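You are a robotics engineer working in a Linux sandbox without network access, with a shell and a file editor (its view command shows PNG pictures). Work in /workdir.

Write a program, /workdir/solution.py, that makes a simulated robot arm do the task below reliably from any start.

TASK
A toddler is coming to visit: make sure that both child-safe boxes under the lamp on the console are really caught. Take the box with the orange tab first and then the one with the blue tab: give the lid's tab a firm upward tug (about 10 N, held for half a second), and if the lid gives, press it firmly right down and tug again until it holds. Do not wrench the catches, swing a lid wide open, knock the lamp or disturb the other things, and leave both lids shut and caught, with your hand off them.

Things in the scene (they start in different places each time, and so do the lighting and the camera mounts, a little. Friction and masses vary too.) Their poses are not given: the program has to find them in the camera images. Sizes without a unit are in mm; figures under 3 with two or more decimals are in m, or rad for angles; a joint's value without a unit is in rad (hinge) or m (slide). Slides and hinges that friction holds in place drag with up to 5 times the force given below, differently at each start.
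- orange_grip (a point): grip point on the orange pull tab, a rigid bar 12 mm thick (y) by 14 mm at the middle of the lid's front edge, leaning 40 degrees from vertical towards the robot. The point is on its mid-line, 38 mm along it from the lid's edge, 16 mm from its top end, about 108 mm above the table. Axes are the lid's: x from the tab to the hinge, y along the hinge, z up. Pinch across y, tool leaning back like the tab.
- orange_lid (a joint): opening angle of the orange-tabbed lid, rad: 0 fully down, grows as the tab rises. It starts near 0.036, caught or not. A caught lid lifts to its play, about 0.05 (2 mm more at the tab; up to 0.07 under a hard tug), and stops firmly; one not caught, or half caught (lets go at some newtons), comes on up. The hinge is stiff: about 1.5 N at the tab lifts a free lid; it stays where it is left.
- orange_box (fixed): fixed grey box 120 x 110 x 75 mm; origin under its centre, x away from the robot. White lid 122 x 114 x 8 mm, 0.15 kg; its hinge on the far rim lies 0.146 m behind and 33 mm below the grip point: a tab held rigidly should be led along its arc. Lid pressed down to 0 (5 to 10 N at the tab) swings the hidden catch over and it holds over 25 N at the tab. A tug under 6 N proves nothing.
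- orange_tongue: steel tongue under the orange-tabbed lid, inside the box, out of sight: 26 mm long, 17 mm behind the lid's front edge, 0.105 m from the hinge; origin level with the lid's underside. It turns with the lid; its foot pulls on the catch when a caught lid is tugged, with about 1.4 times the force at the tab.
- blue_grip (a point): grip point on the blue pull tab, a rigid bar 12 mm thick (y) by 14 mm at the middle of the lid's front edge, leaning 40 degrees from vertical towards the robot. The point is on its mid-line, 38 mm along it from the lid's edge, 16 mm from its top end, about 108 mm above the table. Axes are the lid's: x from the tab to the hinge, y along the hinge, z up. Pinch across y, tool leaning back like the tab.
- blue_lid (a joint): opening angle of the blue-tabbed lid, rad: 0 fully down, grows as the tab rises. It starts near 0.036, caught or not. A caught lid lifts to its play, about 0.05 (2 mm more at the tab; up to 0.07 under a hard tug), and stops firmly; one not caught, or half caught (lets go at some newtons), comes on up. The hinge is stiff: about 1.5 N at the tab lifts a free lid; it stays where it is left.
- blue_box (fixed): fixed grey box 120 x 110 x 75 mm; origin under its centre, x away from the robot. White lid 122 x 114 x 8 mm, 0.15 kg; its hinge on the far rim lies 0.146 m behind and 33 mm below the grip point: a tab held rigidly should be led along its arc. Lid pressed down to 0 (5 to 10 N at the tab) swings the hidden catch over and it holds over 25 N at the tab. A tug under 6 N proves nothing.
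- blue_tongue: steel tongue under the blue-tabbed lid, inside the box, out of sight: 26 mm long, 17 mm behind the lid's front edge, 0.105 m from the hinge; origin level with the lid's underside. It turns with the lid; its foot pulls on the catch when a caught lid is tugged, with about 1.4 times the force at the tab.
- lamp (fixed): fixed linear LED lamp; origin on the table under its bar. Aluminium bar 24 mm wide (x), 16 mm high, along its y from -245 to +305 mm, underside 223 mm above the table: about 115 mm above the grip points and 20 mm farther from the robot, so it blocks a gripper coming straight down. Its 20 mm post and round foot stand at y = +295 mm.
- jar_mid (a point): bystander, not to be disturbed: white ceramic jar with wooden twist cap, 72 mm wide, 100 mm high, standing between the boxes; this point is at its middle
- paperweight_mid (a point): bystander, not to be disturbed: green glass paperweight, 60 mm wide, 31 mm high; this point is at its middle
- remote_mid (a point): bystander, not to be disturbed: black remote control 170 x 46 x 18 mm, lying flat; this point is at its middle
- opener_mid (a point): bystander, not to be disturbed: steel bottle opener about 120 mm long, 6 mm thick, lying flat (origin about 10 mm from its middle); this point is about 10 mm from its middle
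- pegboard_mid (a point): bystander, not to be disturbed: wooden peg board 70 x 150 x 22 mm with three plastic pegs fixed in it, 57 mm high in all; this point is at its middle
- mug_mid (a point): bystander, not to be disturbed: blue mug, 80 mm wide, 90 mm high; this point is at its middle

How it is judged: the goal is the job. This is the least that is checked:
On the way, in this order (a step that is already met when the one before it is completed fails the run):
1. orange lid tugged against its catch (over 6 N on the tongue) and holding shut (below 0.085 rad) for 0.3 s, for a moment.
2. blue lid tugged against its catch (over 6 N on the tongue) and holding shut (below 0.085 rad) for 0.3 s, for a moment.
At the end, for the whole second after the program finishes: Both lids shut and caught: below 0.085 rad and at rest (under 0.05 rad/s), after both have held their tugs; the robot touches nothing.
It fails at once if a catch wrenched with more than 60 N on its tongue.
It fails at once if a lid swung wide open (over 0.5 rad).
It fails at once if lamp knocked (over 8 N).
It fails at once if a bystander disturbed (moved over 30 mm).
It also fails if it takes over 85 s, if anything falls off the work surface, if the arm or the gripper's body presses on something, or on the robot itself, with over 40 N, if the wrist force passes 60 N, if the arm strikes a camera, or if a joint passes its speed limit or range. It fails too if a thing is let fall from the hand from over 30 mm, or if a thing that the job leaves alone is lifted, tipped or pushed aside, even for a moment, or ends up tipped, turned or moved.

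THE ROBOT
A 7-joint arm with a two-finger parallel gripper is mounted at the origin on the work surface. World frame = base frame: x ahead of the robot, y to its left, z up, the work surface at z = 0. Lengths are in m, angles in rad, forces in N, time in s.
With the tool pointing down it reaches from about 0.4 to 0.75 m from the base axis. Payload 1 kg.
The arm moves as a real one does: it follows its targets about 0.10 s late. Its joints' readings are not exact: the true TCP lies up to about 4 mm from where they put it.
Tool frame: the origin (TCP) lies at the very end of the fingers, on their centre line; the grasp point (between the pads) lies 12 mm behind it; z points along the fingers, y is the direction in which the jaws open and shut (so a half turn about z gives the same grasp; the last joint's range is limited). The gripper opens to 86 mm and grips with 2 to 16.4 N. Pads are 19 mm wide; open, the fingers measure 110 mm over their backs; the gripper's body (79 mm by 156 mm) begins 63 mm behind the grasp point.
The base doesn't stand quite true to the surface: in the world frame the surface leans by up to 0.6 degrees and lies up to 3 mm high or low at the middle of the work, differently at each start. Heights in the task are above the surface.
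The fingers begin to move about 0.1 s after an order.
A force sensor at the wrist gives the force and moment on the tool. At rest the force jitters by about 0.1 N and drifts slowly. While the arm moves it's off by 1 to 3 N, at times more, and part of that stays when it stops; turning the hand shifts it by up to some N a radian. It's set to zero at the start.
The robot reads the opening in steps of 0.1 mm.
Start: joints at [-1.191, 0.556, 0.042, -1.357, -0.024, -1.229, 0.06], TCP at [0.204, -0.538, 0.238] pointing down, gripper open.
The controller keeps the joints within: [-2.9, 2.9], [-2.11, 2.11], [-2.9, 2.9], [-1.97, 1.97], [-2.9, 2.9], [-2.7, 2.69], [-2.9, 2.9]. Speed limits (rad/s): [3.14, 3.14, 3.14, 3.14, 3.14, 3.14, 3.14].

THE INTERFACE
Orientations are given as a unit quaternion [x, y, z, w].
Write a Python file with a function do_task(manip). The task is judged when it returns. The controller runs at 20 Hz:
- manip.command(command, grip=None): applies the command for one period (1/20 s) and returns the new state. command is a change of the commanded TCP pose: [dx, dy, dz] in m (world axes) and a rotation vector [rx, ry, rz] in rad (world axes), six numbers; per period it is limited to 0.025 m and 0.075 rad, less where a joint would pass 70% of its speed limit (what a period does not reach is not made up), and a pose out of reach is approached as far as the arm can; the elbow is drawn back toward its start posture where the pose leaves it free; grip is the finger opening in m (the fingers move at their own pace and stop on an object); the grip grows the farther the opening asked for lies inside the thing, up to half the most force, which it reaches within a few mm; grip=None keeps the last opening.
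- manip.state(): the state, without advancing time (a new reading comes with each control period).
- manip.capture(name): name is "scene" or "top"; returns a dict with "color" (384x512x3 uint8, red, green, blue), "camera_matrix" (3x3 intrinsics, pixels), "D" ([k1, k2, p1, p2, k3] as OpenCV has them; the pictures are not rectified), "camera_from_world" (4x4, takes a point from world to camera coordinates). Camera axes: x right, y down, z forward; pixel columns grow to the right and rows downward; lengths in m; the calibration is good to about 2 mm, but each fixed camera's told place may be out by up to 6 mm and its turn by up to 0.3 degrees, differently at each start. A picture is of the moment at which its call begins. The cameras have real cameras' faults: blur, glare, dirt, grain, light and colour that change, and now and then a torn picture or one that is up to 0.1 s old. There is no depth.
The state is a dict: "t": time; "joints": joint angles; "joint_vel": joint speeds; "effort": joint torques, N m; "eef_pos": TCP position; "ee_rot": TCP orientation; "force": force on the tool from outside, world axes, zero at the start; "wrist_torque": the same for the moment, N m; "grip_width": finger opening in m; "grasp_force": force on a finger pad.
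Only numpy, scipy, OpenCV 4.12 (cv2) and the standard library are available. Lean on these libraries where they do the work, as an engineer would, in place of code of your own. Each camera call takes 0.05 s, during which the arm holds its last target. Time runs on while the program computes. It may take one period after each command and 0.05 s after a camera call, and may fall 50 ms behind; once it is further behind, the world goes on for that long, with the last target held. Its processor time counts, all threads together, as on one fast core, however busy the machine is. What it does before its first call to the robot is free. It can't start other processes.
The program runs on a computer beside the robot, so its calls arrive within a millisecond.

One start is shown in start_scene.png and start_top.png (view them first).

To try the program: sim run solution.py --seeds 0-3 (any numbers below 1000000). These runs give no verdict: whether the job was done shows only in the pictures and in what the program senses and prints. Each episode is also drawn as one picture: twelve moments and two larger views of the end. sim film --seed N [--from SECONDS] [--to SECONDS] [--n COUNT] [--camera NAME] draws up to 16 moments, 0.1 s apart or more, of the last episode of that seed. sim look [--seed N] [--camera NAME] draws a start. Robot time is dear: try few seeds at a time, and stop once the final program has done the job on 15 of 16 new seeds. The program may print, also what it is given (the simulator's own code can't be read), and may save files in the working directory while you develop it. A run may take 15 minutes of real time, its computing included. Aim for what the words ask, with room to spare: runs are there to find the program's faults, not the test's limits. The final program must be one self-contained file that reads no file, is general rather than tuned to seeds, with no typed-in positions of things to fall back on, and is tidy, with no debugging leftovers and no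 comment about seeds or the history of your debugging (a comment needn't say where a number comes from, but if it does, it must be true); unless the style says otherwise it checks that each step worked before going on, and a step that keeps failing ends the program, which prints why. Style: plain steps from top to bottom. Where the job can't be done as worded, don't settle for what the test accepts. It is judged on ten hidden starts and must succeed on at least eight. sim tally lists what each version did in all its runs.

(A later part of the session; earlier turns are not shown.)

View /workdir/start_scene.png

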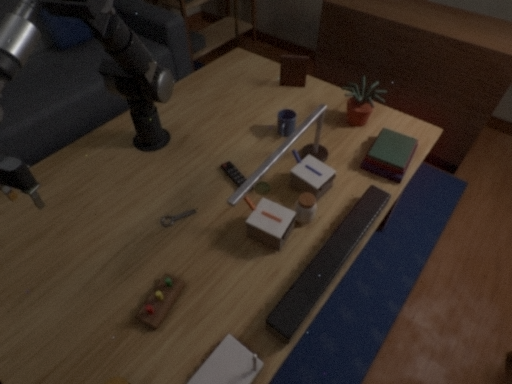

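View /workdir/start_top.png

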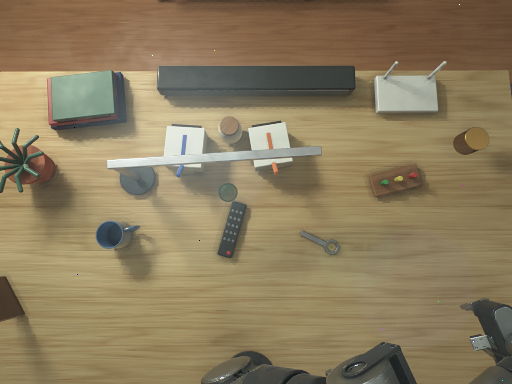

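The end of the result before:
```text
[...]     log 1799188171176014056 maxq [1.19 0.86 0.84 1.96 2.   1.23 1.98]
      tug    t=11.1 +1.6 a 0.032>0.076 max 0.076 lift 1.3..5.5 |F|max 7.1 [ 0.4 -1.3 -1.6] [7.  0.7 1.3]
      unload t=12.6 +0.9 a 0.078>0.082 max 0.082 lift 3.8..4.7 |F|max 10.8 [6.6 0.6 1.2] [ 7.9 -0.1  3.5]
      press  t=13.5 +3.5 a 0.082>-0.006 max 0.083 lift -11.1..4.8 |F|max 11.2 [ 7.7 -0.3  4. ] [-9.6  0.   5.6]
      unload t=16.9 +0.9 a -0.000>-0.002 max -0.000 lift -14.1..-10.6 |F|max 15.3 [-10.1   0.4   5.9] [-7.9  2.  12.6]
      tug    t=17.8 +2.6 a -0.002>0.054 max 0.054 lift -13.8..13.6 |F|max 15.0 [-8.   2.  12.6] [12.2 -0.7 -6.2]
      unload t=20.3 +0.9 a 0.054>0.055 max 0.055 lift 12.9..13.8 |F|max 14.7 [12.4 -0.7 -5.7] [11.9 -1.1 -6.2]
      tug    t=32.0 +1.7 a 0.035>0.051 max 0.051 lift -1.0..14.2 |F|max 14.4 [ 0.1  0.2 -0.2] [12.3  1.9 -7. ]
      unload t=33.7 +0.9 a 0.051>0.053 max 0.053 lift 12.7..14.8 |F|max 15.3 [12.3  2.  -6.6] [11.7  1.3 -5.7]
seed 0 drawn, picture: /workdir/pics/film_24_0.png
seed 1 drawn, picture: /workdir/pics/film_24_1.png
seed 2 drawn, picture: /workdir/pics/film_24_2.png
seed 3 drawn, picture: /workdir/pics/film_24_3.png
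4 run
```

```bash
cd /workdir; cat > show2.py <<'E'
import pickle,sys,numpy as np
from scipy.spatial.transform import Rotation as R
np.set_printoptions(precision=1,suppress=True,linewidth=220,floatmode='fixed',sign=' ')
L=pickle.load(open('logs/%s.pkl'%sys.argv[1],'rb')); n=int(sys.argv[2]); a,b=map(float,sys.argv[3:5])
L=[l for l in L if a<l['t']<b]; C=np.cumsum([l['cmd'] for l in L],0); H=R.from_quat(L[0]['ee_rot']).inv()
for i in range(0,len(L),n):
    l=L[i]; print('%.2f'%l['t'],l['ph'][:4],'c',H.apply(C[i,:3])*1e3,'p',H.apply(l['eef_pos']-L[0]['eef_pos'])*1e3,'r',(H*R.from_quat(l['ee_rot'])).as_rotvec()*1e3,'F',-H.apply(l['force']-L[0]['force']),'e',(l['effort']-L[0]['effort']))
E
python3 show2.py 1799188171176014056 2 10 22.5
```

```text
10.03 pinc c [ 0.0  0.0  0.0] p [ 0.0  0.0  0.0] r [ 0.0  0.0  0.0] F [-0.0 -0.0 -0.0] e [ 0.0  0.0  0.0  0.0  0.0  0.0  0.0]
10.13 pinc c [ 0.0  0.0  0.0] p [-0.2 -0.0 -0.0] r [ 0.1 -0.3  0.2] F [-0.2 -0.4  0.5] e [ 0.0  0.0 -0.0  0.4  0.0  0.0  0.0]
10.23 pinc c [ 0.0  0.0  0.0] p [-0.4 -0.1 -0.0] r [ 0.1 -0.6  0.3] F [-0.2 -0.7  0.0] e [-0.0 -0.0 -0.0  0.8 -0.0  0.0  0.0]
10.33 pinc c [ 0.0  0.0  0.0] p [-0.6 -0.1 -0.1] r [ 0.1 -0.8  0.4] F [-0.3 -0.3 -0.1] e [-0.0 -0.0 -0.0  1.4 -0.0  0.0  0.0]
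10.43 pinc c [ 0.0  0.0  0.0] p [-0.7 -0.1 -0.1] r [ 0.2 -1.0  0.5] F [ 0.2 -0.2  0.2] e [-0.0 -0.0 -0.0  2.0  0.0  0.0 -0.0]
10.53 pinc c [ 0.0  0.0  0.0] p [-0.9 -0.2 -0.1] r [ 0.2 -1.3  0.6] F [-0.3 -0.3  0.2] e [-0.0  0.0 -0.0  2.6 -0.0  0.0  0.0]
10.63 pinc c [ 0.0  0.0  0.0] p [-1.0 -0.2 -0.1] r [ 0.2 -1.5  0.7] F [ 0.2 -0.1  0.3] e [-0.0 -0.0 -0.0  3.4  0.0  0.0 -0.0]
10.73 pinc c [ 0.0  0.0  0.0] p [-1.1  0.8 -0.1] r [-1.5 -1.5  1.2] F [-1.4 -1.4 -0.5] e [ 0.8 -0.5  0.4  4.1 -0.0 -0.3  0.1]
10.83 pinc c [ 0.0  0.0  0.0] p [-1.1  0.8 -0.2] r [-1.8 -1.7  0.2] F [-0.8 -1.8 -1.8] e [ 0.3 -0.2  0.3  4.7 -0.0 -0.3  0.1]
10.93 pinc c [ 0.0  0.0  0.0] p [-1.0  0.8 -0.2] r [-1.6 -1.7  0.3] F [-0.5 -1.9 -1.6] e [ 0.7 -0.4  0.4  4.7  0.0 -0.3  0.1]
11.03 pinc c [ 0.0  0.0  0.0] p [-1.0  0.8 -0.1] r [-1.5 -1.7  0.3] F [-0.0 -1.9 -1.1] e [ 0.8 -0.5  0.5  4.9  0.1 -0.3  0.1]
11.13 tug c [ 0.8  0.0 -0.1] p [-1.0  0.8 -0.1] r [-1.7 -1.9  1.5] F [ 0.6 -1.8 -1.0] e [ 1.0 -1.5  0.7  5.5 -0.8 -0.4  0.1]
11.23 tug c [ 1.6  0.1 -0.3] p [-1.0  0.8 -0.1] r [-1.8 -2.5  3.6] F [ 1.9 -2.3  0.4] e [ 1.1 -3.9  1.2  6.3 -1.8 -0.2  0.1]
11.33 tug c [ 2.3  0.1 -0.5] p [-1.0  0.8 -0.1] r [-1.1 -3.9  2.9] F [ 2.9 -1.8  0.9] e [ 1.2 -7.3  2.2  6.9 -1.6  0.2  0.1]
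11.43 tug c [ 3.1  0.2 -0.7] p [-1.0  0.8 -0.1] r [-0.4 -5.2  2.6] F [ 3.8 -1.6  1.8] e [  1.3 -11.8   3.5   7.6  -1.5   0.9   0.1]
11.53 tug c [ 3.8  0.2 -1.1] p [-1.0  0.8 -0.1] r [-0.1 -6.6  2.3] F [ 4.9 -1.0  3.4] e [  1.1 -17.2   4.8   8.3  -1.5   0.9   0.1]
11.63 tug c [ 4.5  0.2 -1.5] p [-1.1  0.8 -0.1] r [ 0.1 -7.9  2.4] F [ 4.9 -0.9  3.7] e [  1.0 -20.3   5.2   8.5  -1.4   1.0   0.1]
11.73 tug c [ 5.2  0.3 -1.9] p [-1.1  0.8 -0.1] r [ 0.3 -9.1  2.7] F [ 5.0 -0.6  3.6] e [  1.0 -23.3   5.5   8.5  -1.5   1.1   0.0]
11.83 tug c [ 5.9  0.3 -2.4] p [-1.1  0.8 -0.1] r [  0.3 -10.3   2.9] F [ 5.4 -1.0  2.3] e [  1.0 -23.4   5.8   8.6  -1.5   1.1   0.0]
11.93 tug c [ 6.6  0.3 -2.7] p [-0.5  0.8 -0.5] r [  0.3 -10.5   2.1] F [ 4.8 -0.6  1.5] e [  0.8 -23.2   6.0   8.6  -1.4   1.1   0.1]
12.03 tug c [ 7.3  0.3 -3.1] p [-0.0  0.8 -0.9] r [  0.4 -10.9   1.6] F [ 5.3 -0.7  1.4] e [  0.7 -23.6   6.2   8.7  -1.4   1.1   0.1]
12.13 tug c [ 8.0  0.3 -3.5] p [ 0.5  0.8 -1.2] r [  0.3 -11.4   1.1] F [ 5.1 -0.4  1.2] e [  0.7 -23.8   6.4   8.8  -1.4   1.1   0.1]
12.23 tug c [ 8.7  0.3 -3.8] p [ 0.9  0.8 -1.5] r [  0.3 -11.8   0.5] F [ 5.5 -0.9  1.4] e [  0.6 -24.7   6.8   9.0  -1.3   1.1   0.1]
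12.33 tug c [ 9.4  0.3 -4.2] p [ 1.9  0.9 -2.2] r [  0.0 -11.4   0.3] F [ 5.8 -0.6  0.7] e [  0.5 -24.0   7.3   9.3  -1.3   1.1   0.1]
12.43 tug c [10.1  0.3 -4.6] p [ 2.5  0.9 -2.5] r [ -0.1 -11.6   0.4] F [ 6.4 -0.3  0.0] e [  0.5 -25.7   7.9   9.6  -1.3   1.1   0.1]
12.53 tug c [10.6  0.3 -4.9] p [ 4.0  0.9 -3.5] r [  0.0 -10.0   0.6] F [ 6.5  0.0  2.3] e [  0.4 -23.5   8.2   9.8  -1.2   1.3   0.1]
12.63 unlo c [10.9  0.3 -5.2] p [ 4.7  1.0 -3.9] r [-0.0 -9.7  0.4] F [ 6.4  0.1  1.4] e [  0.3 -24.1   8.3   9.7  -1.2   1.2   0.1]
12.73 unlo c [10.2  0.4 -5.0] p [ 5.1  1.0 -4.2] r [ 0.0 -9.2  0.4] F [ 6.4  0.1  2.0] e [ -0.6 -23.5   8.5   9.3  -0.8   1.2   0.0]
12.83 unlo c [ 9.1  0.5 -4.8] p [ 5.1  0.9 -4.2] r [ 0.0 -9.1 -1.5] F [ 6.6 -0.2  2.1] e [ -2.7 -21.5   8.6   7.7   1.1   0.9  -0.4]
12.93 unlo c [ 7.8  0.6 -4.4] p [ 5.2  0.9 -4.2] r [-0.7 -7.9 -4.0] F [ 7.9  0.7  4.0] e [ -5.0 -18.6   8.5   5.5   1.1   0.4  -0.4]
13.03 unlo c [ 6.4  0.8 -4.1] p [ 5.3  0.9 -4.2] r [-1.9 -6.1 -6.1] F [ 8.8  0.5  6.1] e [ -7.0 -15.4   8.2   4.8   1.2  -0.3  -0.4]
13.13 unlo c [ 5.3  0.9 -3.9] p [ 5.3  0.9 -4.2] r [-2.6 -4.1 -7.0] F [ 8.2 -0.3  5.5] e [ -6.7 -12.5   7.7   4.4   1.2  -0.4  -0.4]
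13.23 unlo c [ 4.7  1.0 -3.7] p [ 5.3  0.9 -4.2] r [-2.7 -2.5 -7.3] F [ 8.1 -0.6  4.6] e [ -6.6 -10.7   7.3   4.2   1.1  -0.5  -0.4]
13.33 unlo c [ 4.6  1.0 -3.7] p [ 5.4  0.9 -4.2] r [-2.7 -1.5 -7.3] F [ 8.1 -0.6  4.6] e [ -6.5 -10.2   7.1   4.1   1.1  -0.5  -0.4]
13.43 unlo c [ 4.6  1.0 -3.7] p [ 5.4  0.9 -4.2] r [-2.7 -1.3 -7.6] F [ 7.7 -0.5  3.7] e [ -6.6 -10.3   7.1   4.0   1.1  -0.5  -0.4]
13.53 pres c [ 3.8  1.0 -3.7] p [ 5.4  0.9 -4.2] r [-2.8 -1.0 -7.8] F [ 7.9 -0.7  3.8] e [-6.6 -9.4  6.8  3.9  1.1 -0.6 -0.4]
13.63 pres c [ 3.0  1.0 -3.6] p [ 5.4  0.9 -4.2] r [-2.9  0.1 -7.8] F [ 7.2 -0.7  3.0] e [-6.5 -8.0  6.3  3.5  1.1 -0.6 -0.4]
13.73 pres c [ 2.2  1.0 -3.6] p [ 5.4  0.9 -4.2] r [-3.1  1.3 -8.1] F [ 6.6 -1.4  2.6] e [-6.4 -6.6  5.6  3.2  1.0 -0.7 -0.3]
13.83 pres c [ 1.4  1.0 -3.5] p [ 5.4  0.9 -4.2] r [-3.2  2.6 -8.2] F [ 6.1 -1.4  1.7] e [-6.3 -5.0  5.0  2.8  0.9 -0.8 -0.4]
13.93 pres c [ 0.6  1.0 -3.4] p [ 5.4  0.9 -4.3] r [-3.4  3.9 -8.3] F [ 6.0 -2.0  1.0] e [-6.1 -3.4  4.3  2.5  0.9 -0.9 -0.4]
14.03 pres c [-0.1  1.1 -3.3] p [ 5.4  0.8 -4.3] r [-3.5  5.1 -8.4] F [ 5.7 -2.3  0.5] e [-6.0 -1.6  3.5  2.2  0.8 -1.0 -0.4]
14.13 pres c [-0.9  1.1 -3.3] p [ 5.4  0.8 -4.3] r [-2.8  7.1 -7.4] F [ 4.3 -2.6  2.4] e [-5.9 -0.9  2.6  1.4  0.7 -1.1 -0.3]
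14.23 pres c [-1.7  1.2 -3.2] p [ 5.5  0.8 -4.2] r [-1.8  8.8 -6.3] F [ 2.8 -2.5  4.5] e [-5.6  0.6  2.3  0.8  0.6 -0.9 -0.3]
14.33 pres c [-2.5  1.2 -3.1] p [ 5.5  0.8 -4.2] r [-1.3 10.3 -6.2] F [ 2.1 -2.0  5.2] e [-5.8  0.8  2.3  0.4  0.5 -0.8 -0.3]
14.43 pres c [-3.3  1.2 -3.1] p [ 5.5  0.8 -4.2] r [-0.9 11.7 -6.1] F [ 1.2 -2.0  4.6] e [-5.5  1.7  2.1 -0.2  0.5 -0.8 -0.3]
14.53 pres c [-4.1  1.3 -3.0] p [ 4.8  0.8 -3.8] r [-0.5 12.3 -4.0] F [-0.4 -2.8  2.7] e [-6.2  1.9  1.9 -1.4  0.1 -0.7 -0.3]
14.63 pres c [-4.9  1.4 -2.9] p [ 3.7  0.8 -3.2] r [ 0.2 12.2 -1.5] F [-2.9 -3.8  0.3] e [-6.5  1.8  1.6 -3.1 -0.3 -0.6 -0.4]
14.73 pres c [-5.7  1.5 -2.7] p [ 2.7  0.7 -2.6] r [ 1.0 12.1 -0.5] F [-5.2 -3.8 -2.3] e [-6.4  1.9  1.1 -4.5 -0.6 -0.5 -0.4]
14.83 pres c [-6.3  1.7 -2.3] p [ 1.8  0.7 -2.0] r [ 1.8 11.9 -0.1] F [-5.0 -4.3 -3.0] e [-5.5  1.6  0.7 -4.7 -0.7 -0.4 -0.4]
14.93 pres c [-7.0  1.8 -1.9] p [ 1.1  0.7 -1.6] r [ 2.6 12.2 -0.0] F [-5.4 -3.7 -3.0] e [-4.6  1.8  0.5 -4.8 -0.7 -0.3 -0.4]
15.03 pres c [-7.7  2.0 -1.5] p [ 0.5  0.7 -1.1] r [  3.5  12.5   0.2] F [-5.0 -3.3 -3.5] e [-3.4  1.8  0.2 -4.7 -0.7 -0.1 -0.4]
15.13 pres c [-8.4  2.1 -1.1] p [-0.2  0.7 -0.7] r [  4.4  12.7   0.6] F [-5.5 -2.3 -3.1] e [-2.2  1.8 -0.1 -4.7 -0.6  0.0 -0.4]
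15.23 pres c [-9.0  2.2 -0.7] p [-0.9  0.7 -0.2] r [  5.3  13.1   1.0] F [-5.1 -2.5 -3.0] e [-0.7  1.8 -0.4 -4.6 -0.6  0.2 -0.4]
15.33 pres c [-9.7  2.3 -0.3] p [-1.5  0.7  0.2] r [  6.3  13.4   1.5] F [-5.5 -1.4 -3.3] e [ 0.2  1.8 -0.8 -4.6 -0.7  0.3 -0.4]
15.43 pres c [-10.4   2.3   0.2] p [-2.0  0.7  0.6] r [  6.8  13.9   1.7] F [-5.9 -1.3 -1.6] e [-0.2  2.1 -0.7 -4.6 -0.7  0.4 -0.4]
15.53 pres c [-11.1   2.4   0.6] p [-2.2  0.7  0.7] r [  7.2  15.1   1.6] F [-6.5 -1.0  0.3] e [-0.2  3.5 -0.7 -5.0 -0.7  0.6 -0.4]
15.63 pres c [-11.6   2.4   0.9] p [-2.4  0.7  0.8] r [  6.8  15.9   1.4] F [-9.0 -0.6  1.4] e [-0.8  4.7 -0.7 -5.9 -1.0  0.9 -0.4]
15.73 pres c [-11.8   2.4   1.2] p [-2.8  0.7  1.1] r [  6.6  15.8   1.2] F [-8.8 -0.9  0.1] e [-0.6  4.5 -0.8 -6.0 -1.0  0.9 -0.4]
15.83 pres c [-12.0   2.4   1.6] p [-3.3  0.7  1.5] r [  6.6  15.5   1.4] F [-8.9 -0.9  0.6] e [-0.5  4.4 -0.7 -5.7 -1.0  0.9 -0.4]
15.93 pres c [-12.3   2.5   1.9] p [-3.6  0.7  1.7] r [  6.7  15.5   1.5] F [-8.9 -0.8  1.2] e [-0.5  4.9 -0.6 -5.3 -1.0  0.9 -0.3]
16.03 pres c [-12.4   2.5   2.2] p [-4.2  0.7  2.1] r [  6.5  14.8   1.7] F [-8.5 -1.2  0.7] e [-0.5  4.2 -0.8 -5.0 -1.0  0.9 -0.3]
16.13 pres c [-12.7   2.5   2.5] p [-4.4  0.7  2.3] r [  6.7  14.9   1.7] F [-8.9 -1.0  1.4] e [-0.5  4.9 -0.7 -4.8 -1.0  0.9 -0.4]
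16.23 pres c [-12.9   2.6   2.8] p [-5.1  0.7  2.7] r [  6.6  14.2   1.9] F [-9.4 -1.2  0.8] e [-0.5  4.1 -0.8 -4.6 -1.0  0.8 -0.4]
16.33 pres c [-13.1   2.6   3.1] p [-5.3  0.7  2.9] r [  6.8  14.3   2.2] F [-9.1 -1.0  1.6] e [-0.5  4.7 -0.7 -4.2 -1.0  0.9 -0.4]
16.43 pres c [-13.3   2.7   3.4] p [-5.6  0.7  3.1] r [  7.0  14.3   2.4] F [-8.9 -0.6  2.2] e [-0.5  4.9 -0.6 -4.0 -1.0  1.0 -0.3]
16.53 pres c [-13.4   2.7   3.7] p [-5.6  0.7  3.1] r [  7.2  14.9   2.4] F [-9.5 -0.6  3.5] e [-0.5  5.7 -0.4 -3.8 -1.0  1.1 -0.4]
16.63 pres c [-13.6   2.7   3.8] p [-5.6  0.7  3.1] r [  7.3  15.2   2.4] F [-9.5 -0.4  5.3] e [-0.6  6.2 -0.3 -3.5 -1.1  1.1 -0.3]
16.73 pres c [-13.7   2.7   3.9] p [-5.6  0.7  3.1] r [  7.4  15.5   2.5] F [-9.5 -0.4  5.5] e [-0.5  6.5 -0.3 -3.4 -1.1  1.1 -0.3]
16.83 pres c [-13.7   2.7   3.9] p [-5.6  0.7  3.2] r [  7.4  15.8   2.7] F [-9.9 -0.3  5.8] e [-0.5  6.6 -0.3 -3.2 -1.1  1.1 -0.4]
16.93 unlo c [-13.6   2.7   3.9] p [-5.6  0.7  3.1] r [  7.4  15.8   2.7] F [-10.2  -0.0   6.2] e [-0.5  6.6 -0.2 -2.9 -1.2  1.2 -0.3]
17.03 unlo c [-12.8   2.5   3.9] p [-5.6  0.7  3.1] r [  7.1  15.7   2.3] F [-10.5  -0.5   5.3] e [-0.4  6.1 -0.2 -2.0 -1.9  1.2 -0.0]
17.13 unlo c [-11.4   2.1   3.7] p [-5.6  0.7  3.1] r [  6.6  15.2   5.0] F [-9.9 -1.1  5.0] e [-0.1  2.9  0.3 -1.1 -3.4  2.0  0.1]
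17.23 unlo c [-9.6  1.7  3.6] p [-5.7  0.7  3.2] r [  6.8  13.0   5.7] F [-9.9 -1.1  6.0] e [ 0.1 -1.7  1.7 -0.7 -3.2  2.4  0.1]
17.33 unlo c [-7.8  1.3  3.4] p [-5.7  0.8  3.2] r [  6.4  10.0   6.0] F [-8.9 -0.3  8.1] e [-0.2 -6.8  3.8 -0.2 -3.0  2.5  0.1]
17.43 unlo c [-6.3  1.0  3.3] p [-5.8  0.8  3.3] r [ 6.1  7.1  6.3] F [-8.6  0.5 10.2] e [ -0.6 -11.1   5.7   0.3  -2.9   2.7   0.1]
17.53 unlo c [-5.5  0.8  3.2] p [-5.9  0.8  3.3] r [ 5.8  4.7  6.5] F [-8.2  0.9 12.0] e [ -0.8 -13.6   7.0   0.6  -2.8   2.8   0.1]
17.63 unlo c [-5.4  0.8  3.2] p [-5.9  0.8  3.4] r [ 5.6  3.5  6.5] F [-8.3  1.1 12.2] e [ -0.9 -14.2   7.5   0.8  -2.8   2.8   0.1]
17.73 unlo c [-5.4  0.8  3.2] p [-5.9  0.8  3.4] r [ 5.5  3.1  6.4] F [-8.0  1.6 12.8] e [ -0.9 -14.1   7.5   0.8  -2.8   2.8   0.1]
17.83 tug c [-4.7  0.7  2.9] p [-5.9  0.9  3.4] r [ 5.6  2.7  6.7] F [-7.9  1.7 11.6] e [ -0.8 -13.4   8.0   0.9  -2.8   2.8   0.1]
17.93 tug c [-3.9  0.7  2.7] p [-5.9  0.8  3.3] r [ 5.1  1.4  6.7] F [-7.3  1.4  9.2] e [ -1.0 -14.7   7.6   1.1  -2.7   2.7   0.1]
18.03 tug c [-3.1  0.7  2.5] p [-5.9  0.8  3.3] r [ 4.8 -0.1  6.7] F [-6.8  0.9  8.3] e [ -0.9 -15.3   7.5   1.4  -2.7   2.5   0.1]
18.13 tug c [-2.3  0.7  2.3] p [-6.0  0.8  3.3] r [ 4.5 -1.5  6.7] F [-6.3  0.6  6.9] e [ -0.8 -16.1   7.5   1.7  -2.6   2.5   0.1]
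18.23 tug c [-1.6  0.7  2.1] p [-5.9  0.8  3.3] r [ 4.3 -2.9  6.8] F [-5.8  0.7  5.5] e [ -0.8 -16.8   7.4   2.0  -2.6   2.4   0.1]
18.33 tug c [-0.8  0.6  2.0] p [-5.9  0.8  3.3] r [ 4.0 -4.4  6.9] F [-5.3  1.0  5.0] e [ -0.7 -17.4   7.3   2.2  -2.5   2.3   0.1]
18.43 tug c [-0.0  0.6  1.8] p [-5.9  0.8  3.3] r [ 3.8 -5.8  7.0] F [-4.8  0.5  3.7] e [ -0.7 -18.1   7.2   2.6  -2.5   2.2   0.1]
18.53 tug c [ 0.8  0.6  1.6] p [-5.9  0.9  3.3] r [ 3.6 -7.2  7.1] F [-4.1  0.5  2.5] e [ -0.6 -19.4   7.3   3.0  -2.5   2.2   0.1]
18.63 tug c [ 1.6  0.6  1.5] p [-5.9  0.9  3.2] r [ 1.8 -9.6  5.7] F [-1.9  0.2  0.2] e [ -0.8 -20.9   6.8   4.1  -2.3   1.9   0.0]
18.73 tug c [ 2.4  0.6  1.4] p [-5.7  0.9  3.0] r [  0.3 -11.4   4.2] F [ 0.7  0.4 -2.9] e [ -0.4 -23.5   6.6   5.5  -2.0   1.6   0.0]
18.83 tug c [ 3.2  0.5  1.3] p [-4.6  0.9  2.3] r [ -0.2 -11.3   2.0] F [ 2.5  0.2 -1.3] e [ -0.3 -23.8   6.9   7.0  -1.7   1.5   0.1]
18.93 tug c [ 3.9  0.5  1.1] p [-3.6  0.9  1.6] r [ -0.7 -11.1   0.0] F [ 4.9  0.4  0.7] e [ -0.2 -24.3   7.2   8.6  -1.3   1.4   0.1]
19.03 tug c [ 4.6  0.4  0.7] p [-2.6  0.9  0.9] r [ -0.9 -10.7  -0.7] F [ 6.5  1.0  3.0] e [ -0.1 -24.4   7.5   9.8  -1.1   1.4   0.1]
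19.13 tug c [ 5.2  0.3  0.2] p [-1.9  0.9  0.4] r [ -1.1 -10.5  -1.1] F [ 6.9  1.3  2.2] e [ -0.1 -24.5   7.6   9.9  -1.1   1.4   0.1]
19.23 tug c [ 5.7  0.3 -0.2] p [-1.2  0.9 -0.1] r [ -1.3 -10.3  -1.1] F [ 6.9  0.5  2.3] e [ -0.1 -24.5   7.6   9.8  -1.1   1.4   0.1]
19.33 tug c [ 6.2  0.2 -0.7] p [-0.5  0.9 -0.6] r [ -1.4 -10.1  -1.0] F [ 6.6  0.6  2.3] e [ -0.0 -24.5   7.6   9.8  -1.1   1.3   0.1]
19.43 tug c [ 6.8  0.2 -1.2] p [ 0.2  0.9 -1.0] r [-1.5 -9.9 -0.8] F [ 6.3  0.4  2.4] e [ -0.0 -24.5   7.6   9.7  -1.1   1.4   0.1]
19.53 tug c [ 7.4  0.1 -1.6] p [ 0.6  0.9 -1.3] r [ -1.7 -10.1  -0.8] F [ 6.4  0.2  0.8] e [ -0.0 -24.8   7.4   9.7  -1.2   1.3   0.1]
19.63 tug c [ 7.9  0.1 -1.9] p [ 0.7  0.9 -1.4] r [ -2.1 -11.2  -0.5] F [ 7.2 -0.0 -2.1] e [  0.1 -26.6   7.3  10.1  -1.1   1.1   0.1]
19.73 tug c [ 8.3  0.0 -2.1] p [ 0.8  0.9 -1.4] r [ -2.3 -12.0   0.1] F [ 9.7 -0.3 -3.5] e [  0.4 -28.4   7.3  11.4  -0.9   0.9   0.1]
19.83 tug c [ 8.3  0.0 -2.2] p [ 0.8  0.9 -1.5] r [ -2.6 -12.5   0.3] F [10.4 -0.6 -5.5] e [  0.2 -29.2   7.2  11.7  -0.8   0.8   0.1]
19.93 tug c [ 8.3  0.0 -2.2] p [ 0.9  0.9 -1.5] r [ -2.7 -12.6   0.4] F [11.8 -0.5 -5.6] e [ -0.1 -30.0   7.3  12.4  -0.7   0.7   0.1]
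20.03 tug c [ 8.3  0.0 -2.2] p [ 0.9  0.9 -1.5] r [ -2.8 -12.6   0.5] F [11.8 -0.8 -5.8] e [ -0.5 -30.4   7.4  12.4  -0.8   0.7   0.1]
20.13 tug c [ 8.3  0.0 -2.2] p [ 0.9  0.9 -1.5] r [ -3.2 -12.6   0.5] F [12.0 -0.8 -5.8] e [ -1.0 -30.4   7.4  12.3  -0.8   0.6   0.1]
20.23 tug c [ 8.3  0.0 -2.2] p [ 0.9  0.9 -1.5] r [ -3.4 -12.8  -0.0] F [12.0 -1.0 -5.8] e [ -1.4 -30.4   7.5  12.2  -0.6   0.6   0.1]
20.33 unlo c [ 8.2  0.1 -2.2] p [ 0.9  0.9 -1.5] r [ -3.6 -12.9  -0.1] F [12.2 -1.1 -5.6] e [ -1.9 -30.4   7.6  12.1  -0.6   0.5   0.1]
20.43 unlo c [ 7.5  0.1 -2.1] p [ 0.9  0.9 -1.5] r [ -3.6 -12.9  -0.1] F [12.2 -1.3 -5.2] e [ -3.2 -30.0   7.7  11.3   0.1   0.5  -0.2]
20.53 unlo c [ 6.3  0.3 -2.0] p [ 0.9  0.9 -1.5] r [ -3.7 -12.8  -3.7] F [12.6 -1.2 -5.0] e [ -5.3 -28.4   7.8   9.3   1.7   0.1  -0.4]
20.63 unlo c [ 4.7  0.5 -1.9] p [ 1.0  0.9 -1.5] r [ -4.6 -11.4  -6.2] F [14.2 -0.9 -2.7] e [ -6.5 -25.9   7.5   6.7   1.8  -0.6  -0.4]
20.73 unlo c [ 3.2  0.7 -1.7] p [ 1.0  0.9 -1.5] r [-5.1 -9.3 -7.5] F [13.8 -1.0 -2.9] e [ -6.6 -23.0   6.9   6.9   1.7  -1.0  -0.4]
20.83 unlo c [ 1.9  0.9 -1.6] p [ 1.0  0.9 -1.5] r [-5.0 -6.8 -7.8] F [12.8 -1.3 -4.4] e [ -6.4 -20.3   6.2   6.3   1.6  -1.1  -0.4]
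20.93 unlo c [ 1.2  1.0 -1.5] p [ 1.1  0.9 -1.5] r [-5.0 -5.0 -7.9] F [11.8 -1.6 -5.2] e [ -6.3 -18.6   5.6   5.9   1.5  -1.2  -0.4]
21.03 unlo c [ 1.1  1.0 -1.5] p [ 1.1  0.9 -1.6] r [-5.0 -3.9 -7.9] F [11.6 -1.3 -5.9] e [ -6.3 -18.2   5.3   5.7   1.5  -1.2  -0.4]
21.13 unlo c [ 1.1  1.0 -1.5] p [ 1.1  0.9 -1.6] r [-5.0 -3.7 -8.1] F [11.7 -1.5 -6.0] e [ -6.4 -18.3   5.3   5.7   1.5  -1.3  -0.4]
21.23 let_ c [ 1.1  1.0 -1.5] p [ 1.1  0.9 -1.6] r [-5.0 -3.6 -8.1] F [11.8 -1.5 -6.3] e [ -6.4 -18.3   5.3   5.6   1.5  -1.3  -0.4]
21.33 let_ c [ 1.1  1.0 -1.5] p [13.9 -2.1 -2.7] r [ 2.8 19.4 -5.1] F [-2.2 -0.1  0.4] e [ -7.8 -13.3   5.0   0.9  -0.4   0.2  -0.4]
21.43 let_ c [ 1.1  1.0 -1.5] p [ 8.4 -1.1 -1.5] r [ 1.9 10.6 -3.3] F [ 1.2  0.7 -0.4] e [ -6.9 -10.7   4.1   0.2  -0.4   0.3  -0.4]
21.53 let_ c [ 1.1  1.0 -1.5] p [ 9.9 -0.3 -2.1] r [ 1.3 13.5 -3.3] F [-0.1 -0.1  0.2] e [-7.4 -5.7  3.8 -2.2 -0.4  0.3 -0.4]
21.63 let_ c [ 1.1  1.0 -1.5] p [ 6.5 -0.1 -2.8] r [ 0.7  8.7 -1.6] F [ 0.1 -0.4  0.9] e [-8.0 -1.9  3.1 -0.1 -0.4  0.3 -0.4]
21.73 let_ c [ 1.1  1.0 -1.5] p [ 5.2  0.4 -2.5] r [ 0.4  6.7 -0.5] F [-0.6 -0.0  0.3] e [-7.3 -0.5  2.6 -0.6 -0.4  0.3 -0.4]
21.83 move c [ 1.0  1.0 -3.1] p [ 4.1  0.3 -2.3] r [ 0.6  5.1  0.1] F [-0.6 -0.6  0.4] e [-7.6 -1.5  1.5 -1.2 -0.9  0.3 -0.4]
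21.93 move c [ 0.7  1.3 -7.6] p [ 2.0  0.0 -2.7] r [ 1.1  1.7  0.7] F [-0.9 -0.3  0.9] e [ -6.3 -19.8  -1.1  -1.4  -2.2   0.0   0.0]
22.03 move c [  0.2   1.6 -14.5] p [-3.0  0.0 -5.1] r [ 2.5 -7.2  1.6] F [ 1.2  0.5 -1.2] e [ -3.4 -28.4  -1.6  -0.6  -2.1   0.1  -0.0]
22.13 move c [ -0.4   2.0 -23.2] p [ -2.5   3.4 -13.5] r [-2.1 -5.7  3.4] F [-0.4 -1.3 -0.5] e [  0.8 -23.4  -0.4  -1.3  -2.2   0.1  -0.0]
22.23 move c [ -1.1   2.4 -32.6] p [ -1.9   4.7 -23.4] r [-3.7 -3.9  3.6] F [ 0.0 -0.6  0.1] e [  0.7 -21.6  -0.3  -1.0  -2.2   0.0   0.0]
22.33 move c [ -1.7   2.9 -41.8] p [ -1.5   4.1 -33.3] r [-2.5 -2.8  2.4] F [ 1.1  0.7  1.6] e [  0.1 -20.1  -0.5  -0.8  -2.2   0.1   0.0]
22.43 move c [ -2.3   3.3 -49.7] p [ -1.6   4.0 -42.7] r [-2.5 -2.7  1.3] F [-0.2 -0.8  0.7] e [  0.1 -18.6  -0.2  -0.7  -2.1   0.1   0.0]
```

```bash
cd /workdir; cat solution.py > e2.py; cat >> e2.py <<'E'

def do_task(manip):
    np.set_printoptions(precision=1,suppress=True,linewidth=250,floatmode='fixed')
    box=find_boxes(manip)[IDX]
    wait(manip, PERIOD, OPENING)
    move(manip, box.along_tab(-STANDOFF), box.hand, 0.12, 0.003)
    h=pinch_tab(manip,box); H=box.hand
    for al,G in VAR:
        al=np.array(al)*1e-3; G=np.array(G)*1e-3; print('variant',al*1e4,G*1e6)
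        for Ft,T in ((-10.5,4),(10.5,4.5),(0,2)):
            I=np.zeros(3); o=[]
            for i in range(int(T*20)):
                e=H.inv().apply(Ft*box.up-h.force()); I+=G*np.clip(e,-2,2)
                st=.5*(manip.state()['eef_pos']+H.apply(al*e+I)-h.target)
                h.shift(st/max(1,np.linalg.norm(st)/.0006)); o.append((h.lift(),np.linalg.norm(h.force()),h.angle()*100))
            o=np.array(o); print(' F',o[3::4,0],'max',o[len(o)//4:,1].max().round(1),H.inv().apply(h.force()),H.inv().apply(h.target-manip.state()['eef_pos'])*1e3); print(' a',o[3::4,2])
IDX=0
VAR=[([.5,.3,.15],[0,0,0]),([.5,.3,.15],[.03,.01,.005]),([.3,.2,.2],[.03,.01,.005]),([.3,.3,.3],[.015,.015,.015]),([.9,.4,.3],[.03,.01,.005]),([.2,.2,.1],[.03,.005,.005])]
E
sim run e2.py --seeds 3,4
```

```text
seed 3: ran (75.33 s, 0.18 s of it while the program computed)
  peaks (forces smoothed over 0.04 s; joint_speed as a share of its limit): {'wrist_N': 16.71, 'joint_speed': 0.29}
  printed:
    variant [5.0 3.0 1.5] [0.0 0.0 0.0]
     F [-1.0 -1.6 -2.5 -4.7 -4.7 -5.2 -5.2 -5.4 -5.4 -5.4 -5.2 -5.3 -5.4 -5.4 -5.5 -5.3 -5.6 -5.2 -5.9 -6.0] max 6.6 [-4.7 -1.0  3.7] [-1.9  0.3  0.3]
     a [3.2 2.8 2.3 2.0 2.0 2.0 2.0 2.0 2.0 2.0 2.0 2.0 2.0 2.0 2.0 2.0 2.0 2.0 2.0 1.9]
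     F [-5.6 -6.7 -7.3 -4.5 -4.5 -4.7 -4.7 -4.7 -4.6 -4.6 -4.9 -4.7 -4.7 -4.7 -4.8 -4.5 -4.8 -4.5 -4.6 -5.0 -4.4 -4.8] max 5.6 [-2.6  0.7  4.7] [ 5.6 -0.2 -1.6]
     a [1.9 1.9 1.8 1.8 1.8 1.8 1.8 1.8 1.8 1.8 1.8 1.8 1.8 1.8 1.8 1.8 1.8 1.8 1.8 1.8 1.8 1.8]
     F [-4.7 -4.5 -4.1 -4.0 -4.2 -5.1 -5.3 -5.2 -5.1 -5.0] max 6.7 [-1.7  0.5  6.3] [ 0.9 -0.2 -0.9]
     a [1.8 1.8 1.8 1.8 1.8 1.8 1.8 1.8 1.8 1.8]
    variant [5.0 3.0 1.5] [30.0 10.0  5.0]
     F [-5.4 -4.9 -3.5 -6.4 -5.9 -5.6 -7.1 -6.7 -7.1 -6.7 -7.2 -7.6 -7.1 -6.6 -7.8 -7.9 -7.0 -8.5 -8.7 -8.5] max 8.9 [-6.9  0.0  5.0] [-5.5  0.1  0.7]
     a [ 1.8  1.9  1.9  1.8  1.8  1.8  1.7  1.7  1.7  1.4  1.0  0.8  0.7  0.4  0.1 -0.0 -0.4 -0.5 -0.5 -0.5]
     F [ -8.5  -9.8 -10.6  -8.4  -5.5  -0.5   2.8   3.7   4.7   4.8   8.5  11.3  12.6  13.5  14.0  14.1  14.4  14.3  14.2  14.4  14.2  14.2] max 15.2 [13.6 -1.3 -5.5] [-2.2  0.5 -0.6]
     a [-0.6 -0.6 -0.7 -0.7 -0.7 -0.7 -0.3  0.5  1.8  3.7  4.8  4.8  4.9  4.9  4.9  5.0  5.0  5.0  5.0  5.0  5.0  5.0]
     F [14.3 15.3 15.3 15.2 15.2 14.2 14.5 14.7 14.9 13.3] max 15.7 [11.5 -2.5 -6.7] [-8.4  1.5  1.4]
     a [5.1 5.1 5.2 5.2 5.2 5.2 5.2 5.2 5.2 5.2]
    variant [3.0 2.0 2.0] [30.0 10.0  5.0]
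     F [13.8 13.5  9.9 10.2 10.3  9.9 10.2 10.2 10.0 10.2 10.3  9.4  9.7 10.1 10.1  8.8  9.1  9.1  9.2  7.9] max 12.1 [10.0 -1.2  0.5] [-10.3   1.5   2.0]
     a [5.2 5.2 5.2 5.2 5.2 5.2 5.2 5.2 5.2 5.2 5.2 5.2 5.2 5.2 5.2 5.2 5.2 5.2 5.2 5.2]
     F [ 7.8  6.9  5.0  2.5  6.1  8.1  9.2 10.4 11.2 11.8 12.3 13.1 12.9 13.1 13.3 13.5 13.3 13.3 13.5 12.9 13.5 13.6] max 14.4 [12.5 -0.4 -5.4] [-2.9 -0.3 -0.6]
     a [5.2 5.1 5.1 5.0 5.0 5.0 5.0 5.0 5.1 5.1 5.1 5.1 5.1 5.1 5.1 5.2 5.2 5.2 5.2 5.2 5.2 5.2]
     F [13.9 13.9 14.2 14.2 14.6 14.6 14.5 14.3 14.9 14.6] max 15.3 [13.3 -1.6 -6.4] [-6.4  0.8  1.7]
     a [5.2 5.2 5.2 5.2 5.2 5.2 5.2 5.2 5.2 5.2]
    variant [3.0 3.0 3.0] [15.0 15.0 15.0]
     F [ 9.9  9.7  9.9  9.8 10.1 10.1 11.0 11.2  9.3  9.4  9.4  9.7  9.8  8.2  8.2  8.4  8.3  8.4  7.5  7.2] max 13.5 [11.9  0.2  4.4] [-8.6  0.8  2.9]
     a [5.2 5.2 5.2 5.2 5.2 5.2 5.2 5.2 5.2 5.2 5.2 5.2 5.2 5.2 5.2 5.2 5.2 5.2 5.2 5.2]
     F [ 7.2  6.4 10.1 10.6 10.9 10.6 10.6 10.8 10.4 10.7 12.1 11.8 11.8 12.0 12.2 12.5 12.6 12.7 12.8 12.9 13.0 12.9] max 13.5 [12.4 -0.0 -4.9] [-2.3 -0.4 -0.7]
     a [5.2 5.2 5.2 5.1 5.1 5.1 5.1 5.1 5.1 5.1 5.1 5.1 5.1 5.2 5.2 5.2 5.2 5.2 5.2 5.2 5.2 5.2]
     F [13.2 13.8 13.7 13.9 13.8 12.3 12.3 12.2 12.5 12.9] max 15.0 [14.0 -1.3 -2.5] [-5.2  1.0  1.9]
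     a [5.2 5.2 5.2 5.2 5.2 5.2 5.2 5.2 5.2 5.2]
    variant [9.0 4.0 3.0] [30.0 10.0  5.0]
     F [ 9.2  7.7  6.4  4.9  4.7 -1.3 -2.0 -2.8 -2.8 -9.5 -8.6 -8.6 -8.4 -8.2 -7.6 -9.1 -9.0 -8.4 -8.3 -9.0] max 11.5 [-6.2 -0.1  6.8] [-7.0  0.7 -0.0]
     a [ 5.2  5.2  5.2  5.2  5.2  4.8  3.5  1.9  0.2 -0.3 -0.3 -0.3 -0.3 -0.3 -0.3 -0.3 -0.3 -0.3 -0.3 -0.3]
     F [ -9.1 -10.2 -10.8  -7.7  -4.7   1.6   3.7   4.3   9.6  11.4  12.3  13.0  13.0  13.0  13.3  13.4  13.3  13.4  13.4  13.4  13.4  13.3] max 14.0 [11.8 -1.6 -7.0] [-3.6  0.8 -0.3]
     a [-0.3 -0.4 -0.4 -0.4 -0.5 -0.3  1.1  3.3  5.0  5.1  5.1  5.2  5.2  5.2  5.2  5.2  5.2  5.2  5.2  5.2  5.2  5.2]
     F [13.7  8.1  3.3  1.9 -0.3 -2.4 -2.5 -2.6 -2.7 -0.2] max 4.9 [-0.3  0.8 -0.1] [ 0.5 -0.5 -0.1]
     a [5.3 5.4 5.2 5.2 5.1 4.8 4.6 4.5 4.5 4.5]
    variant [2.0 2.0 1.0] [30.0  5.0  5.0]
     F [ 0.3  1.5  2.4 -2.0 -2.4 -2.6 -2.7 -2.8 -4.5 -7.0 -7.2 -7.4 -7.5 -7.9 -8.0 -8.1 -8.4 -8.4 -8.7 -8.9] max 9.0 [-7.0 -0.9  5.5] [-5.1  0.5  0.6]
     a [ 4.5  4.6  4.6  4.6  4.3  3.4  2.3  1.1 -0.0 -0.2 -0.2 -0.2 -0.2 -0.2 -0.2 -0.2 -0.2 -0.2 -0.2 -0.2]
     F [ -8.8  -9.9 -10.6  -7.9  -8.0  -7.7  -7.6  -7.5  -6.9  -6.7  -6.7  -6.6  -6.3  -6.1  -5.7  -5.5  -1.1   2.6   4.0   4.4   6.2  13.2] max 14.5 [11.8  0.0 -8.4] [ 4.6 -0.7 -0.6]
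     a [-0.2 -0.2 -0.3 -0.3 -0.3 -0.3 -0.3 -0.3 -0.3 -0.3 -0.3 -0.3 -0.3 -0.3 -0.3 -0.3 -0.3  0.2  1.5  3.4  5.1  5.2]
     F [15.8 15.3 15.4 15.8 15.6 16.0 15.8 15.4 15.6 16.0] max 16.4 [14.2 -1.9 -7.6] [-5.2  0.6  1.1]
     a [5.3 5.7 5.7 5.8 5.8 5.8 5.8 5.8 5.8 5.8]
seed 4: ran (75.13 s, 0.17 s of it while the program computed)
  peaks (forces smoothed over 0.04 s; joint_speed as a share of its limit): {'wrist_N': 17.62, 'joint_speed': 0.23}
  printed:
    variant [5.0 3.0 1.5] [0.0 0.0 0.0]
     F [-2.2 -2.8 -3.0 -2.9 -2.9 -2.8 -4.1 -6.2 -6.4 -6.4 -6.5 -6.3 -6.4 -6.4 -6.4 -6.4 -6.4 -6.6 -6.5 -6.5] max 6.7 [-5.6  0.3  3.4] [-1.6 -0.1  0.4]
     a [3.6 3.2 3.1 3.1 3.1 3.0 2.6 2.5 2.5 2.5 2.5 2.5 2.5 2.5 2.5 2.5 2.5 2.5 2.5 2.5]
     F [-6.1 -1.9 -1.3  1.4  1.6  1.9  1.6  2.5  4.0  4.8  4.9  5.1  5.4  5.2  4.9  5.4  5.5  5.4  5.5  5.5  4.6  4.9] max 6.6 [ 5.2 -0.6 -0.5] [ 0.6  0.0 -0.4]
     a [ 2.4  2.4  2.4  2.4  2.4  2.5  2.5  2.5  2.7  3.0  3.6  4.2  4.6  5.2  6.1  6.8  7.7  8.7  9.7 10.9 12.1 13.3]
     F [5.0 4.9 4.1 4.0 3.5 3.3 2.9 3.8 5.0 2.3] max 7.4 [ 0.6  0.1 -3.1] [-0.5 -0.1  0.7]
     a [14.6 15.0 15.0 15.0 15.0 15.0 15.0 15.0 15.0 15.0]
    variant [5.0 3.0 1.5] [30.0 10.0  5.0]
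     F [ 1.6 -2.8 -3.3 -3.1 -3.6 -3.2 -4.2 -3.8 -3.5 -3.5 -3.7 -7.1 -7.8 -8.4 -8.4 -7.8 -8.4 -8.1 -8.5 -7.9] max 8.9 [-7.0  0.3  3.8] [-4.5 -0.5  0.9]
     a [15.0 15.0 14.4 14.1 13.2 11.6  9.9  8.2  6.5  5.0  3.5  2.5  2.3  2.2  2.2  2.1  2.0  1.7  1.3  0.8]
     F [-7.2 -6.6 -4.5 -1.0  1.4  1.6  1.7  2.1  4.8  4.6  4.9  6.9 10.3 10.9 13.3 13.8 15.6 15.8 15.9 15.7 15.9 14.8] max 16.8 [13.2 -0.4 -6.9] [-1.2  0.7 -0.1]
     a [0.5 0.5 0.4 0.4 0.5 0.6 0.6 0.6 1.2 2.2 3.6 5.1 5.1 5.1 5.2 5.2 5.3 5.3 5.4 5.4 5.4 5.4]
     F [13.5 11.2 11.4 10.7 10.2  9.8  5.4  3.0  1.0 -0.7] max 11.6 [-1.3  1.0 -0.6] [-2.3 -0.3  0.3]
     a [5.4 5.4 5.5 5.5 5.5 5.4 5.4 5.3 5.3 5.2]
    variant [3.0 2.0 2.0] [30.0 10.0  5.0]
     F [-3.7 -3.3 -3.2 -3.6 -3.9 -6.7 -7.3 -7.1 -7.4 -7.6 -7.8 -8.0 -8.0 -8.4 -8.1 -8.3 -8.4 -7.8 -8.2 -7.8] max 8.6 [-6.3  0.9  4.7] [-5.4 -1.0  0.6]
     a [4.8 4.2 3.5 2.7 1.5 0.7 0.7 0.7 0.6 0.6 0.6 0.6 0.6 0.5 0.5 0.5 0.4 0.4 0.3 0.2]
     F [-7.7 -7.7 -3.6 -1.5  0.7  2.0  2.2  2.3  2.4  4.6  5.6  4.5  7.6 10.7 11.3 14.0 13.9 14.9 15.5 15.9 16.6 15.6] max 16.8 [14.6 -0.9 -6.2] [-0.2  0.6 -0.3]
     a [0.2 0.1 0.1 0.1 0.2 0.2 0.3 0.3 0.3 0.9 1.8 3.4 5.4 5.4 5.4 5.5 5.5 5.5 5.6 5.6 5.6 5.6]
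     F [12.8 12.1 11.2 11.1 10.7 10.4 11.1 10.8 10.0  9.7] max 12.7 [11.2 -0.4 -1.0] [-5.8  0.2  0.6]
     a [5.6 5.7 5.7 5.7 5.7 5.7 5.7 5.7 5.7 5.7]
    variant [3.0 3.0 3.0] [15.0 15.0 15.0]
     F [9.2 8.3 8.4 8.4 8.1 8.0 8.2 7.3 7.3 7.4 7.5 6.6 6.7 7.1 6.2 6.1 6.1 5.8 6.0 5.7] max 12.5 [11.0 -0.1  5.6] [-8.2  0.1  2.1]
     a [5.7 5.7 5.7 5.7 5.7 5.7 5.7 5.7 5.7 5.7 5.7 5.7 5.7 5.7 5.7 5.7 5.7 5.7 5.7 5.7]
     F [ 7.0 11.5 16.7 16.4 13.1 13.1 10.9 11.2 11.8 12.0 11.7 11.7 11.8 11.4  9.4  9.0  8.8  9.0  7.2  5.8  7.0  7.0] max 13.7 [ 5.3  0.8 -5.3] [ 0.7 -0.4 -0.2]
     a [5.7 5.7 5.8 6.3 6.3 6.3 6.3 6.3 6.3 6.3 6.3 6.3 6.3 6.3 6.3 6.3 6.2 6.2 6.2 6.2 6.2 6.2]
     F [7.2 3.1 3.0 3.1 3.0 3.0 3.0 2.3 1.4 0.9] max 5.7 [ 0.6  0.0 -0.7] [-1.5 -0.6 -0.4]
     a [6.2 6.2 6.2 6.2 6.2 6.2 6.2 6.1 6.1 6.1]
    variant [9.0 4.0 3.0] [30.0 10.0  5.0]
     F [-2.0 -3.2 -3.6 -3.7 -3.5 -4.8 -8.7 -8.7 -9.0 -8.9 -8.7 -8.6 -8.5 -8.9 -9.3 -9.1 -9.1 -9.4 -9.3 -9.5] max 9.7 [-7.7  0.7  5.7] [-4.3 -0.6  0.6]
     a [6.0 5.4 5.0 5.0 3.5 1.1 0.7 0.7 0.7 0.7 0.7 0.7 0.7 0.7 0.7 0.7 0.7 0.7 0.7 0.7]
     F [-9.8 -8.3 -3.3  0.5  0.5  3.3  3.7  4.7  4.8  4.6  4.9 11.3 11.6 12.1 13.6 13.8 13.5 12.7 12.9 12.5 12.6 12.5] max 14.0 [10.2  0.2 -7.6] [-0.5  0.1  0.1]
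     a [0.7 0.6 0.6 0.7 0.6 1.0 1.1 1.2 2.4 4.3 5.8 6.2 6.2 6.2 6.3 6.4 6.4 6.4 6.4 6.4 6.4 6.4]
     F [12.0  5.7  4.3  3.9  3.5 -0.0  1.2 -1.8 -0.7 -0.3] max 7.3 [-0.5 -0.1 -0.2] [-0.6 -0.3  0.3]
     a [6.4 6.4 6.4 6.3 6.3 6.2 6.2 6.2 6.2 6.2]
    variant [2.0 2.0 1.0] [30.0  5.0  5.0]
     F [ -0.7  -2.0  -3.5  -3.3  -3.8  -4.2  -4.0  -3.8  -5.4  -7.8  -8.1  -8.5  -8.8  -8.9  -9.2  -9.4  -9.1  -9.5 -10.0  -9.8] max 10.1 [-7.9  1.0  5.8] [-4.2 -0.4  0.5]
     a [6.2 6.2 6.0 5.8 5.1 4.2 3.2 2.0 1.0 0.8 0.8 0.8 0.8 0.8 0.8 0.8 0.8 0.8 0.8 0.8]
     F [-10.1  -8.8  -4.6  -2.8  -1.4   0.7   1.1   1.3   1.3   1.8   2.5   4.3   5.2   5.2   5.0  10.1  11.0  14.4  15.9  17.5  17.2  17.7] max 17.8 [ 14.0  -0.4 -10.4] [1.5 0.4 0.0]
     a [0.8 0.8 0.8 0.8 0.8 0.8 0.8 0.9 0.9 0.9 0.9 1.6 2.5 4.1 5.8 6.3 6.3 6.4 6.4 6.5 7.3 7.3]
     F [15.9 15.6 14.2 14.2 14.0 13.8 13.5 13.2 13.1 12.7] max 15.9 [14.2 -0.3 -2.0] [-5.2  0.1  0.6]
     a [7.3 7.4 7.4 7.4 7.4 7.4 7.4 7.5 7.5 7.5]
seed 3 drawn, picture: /workdir/pics/film_26_3.png
seed 4 drawn, picture: /workdir/pics/film_26_4.png
2 run
```

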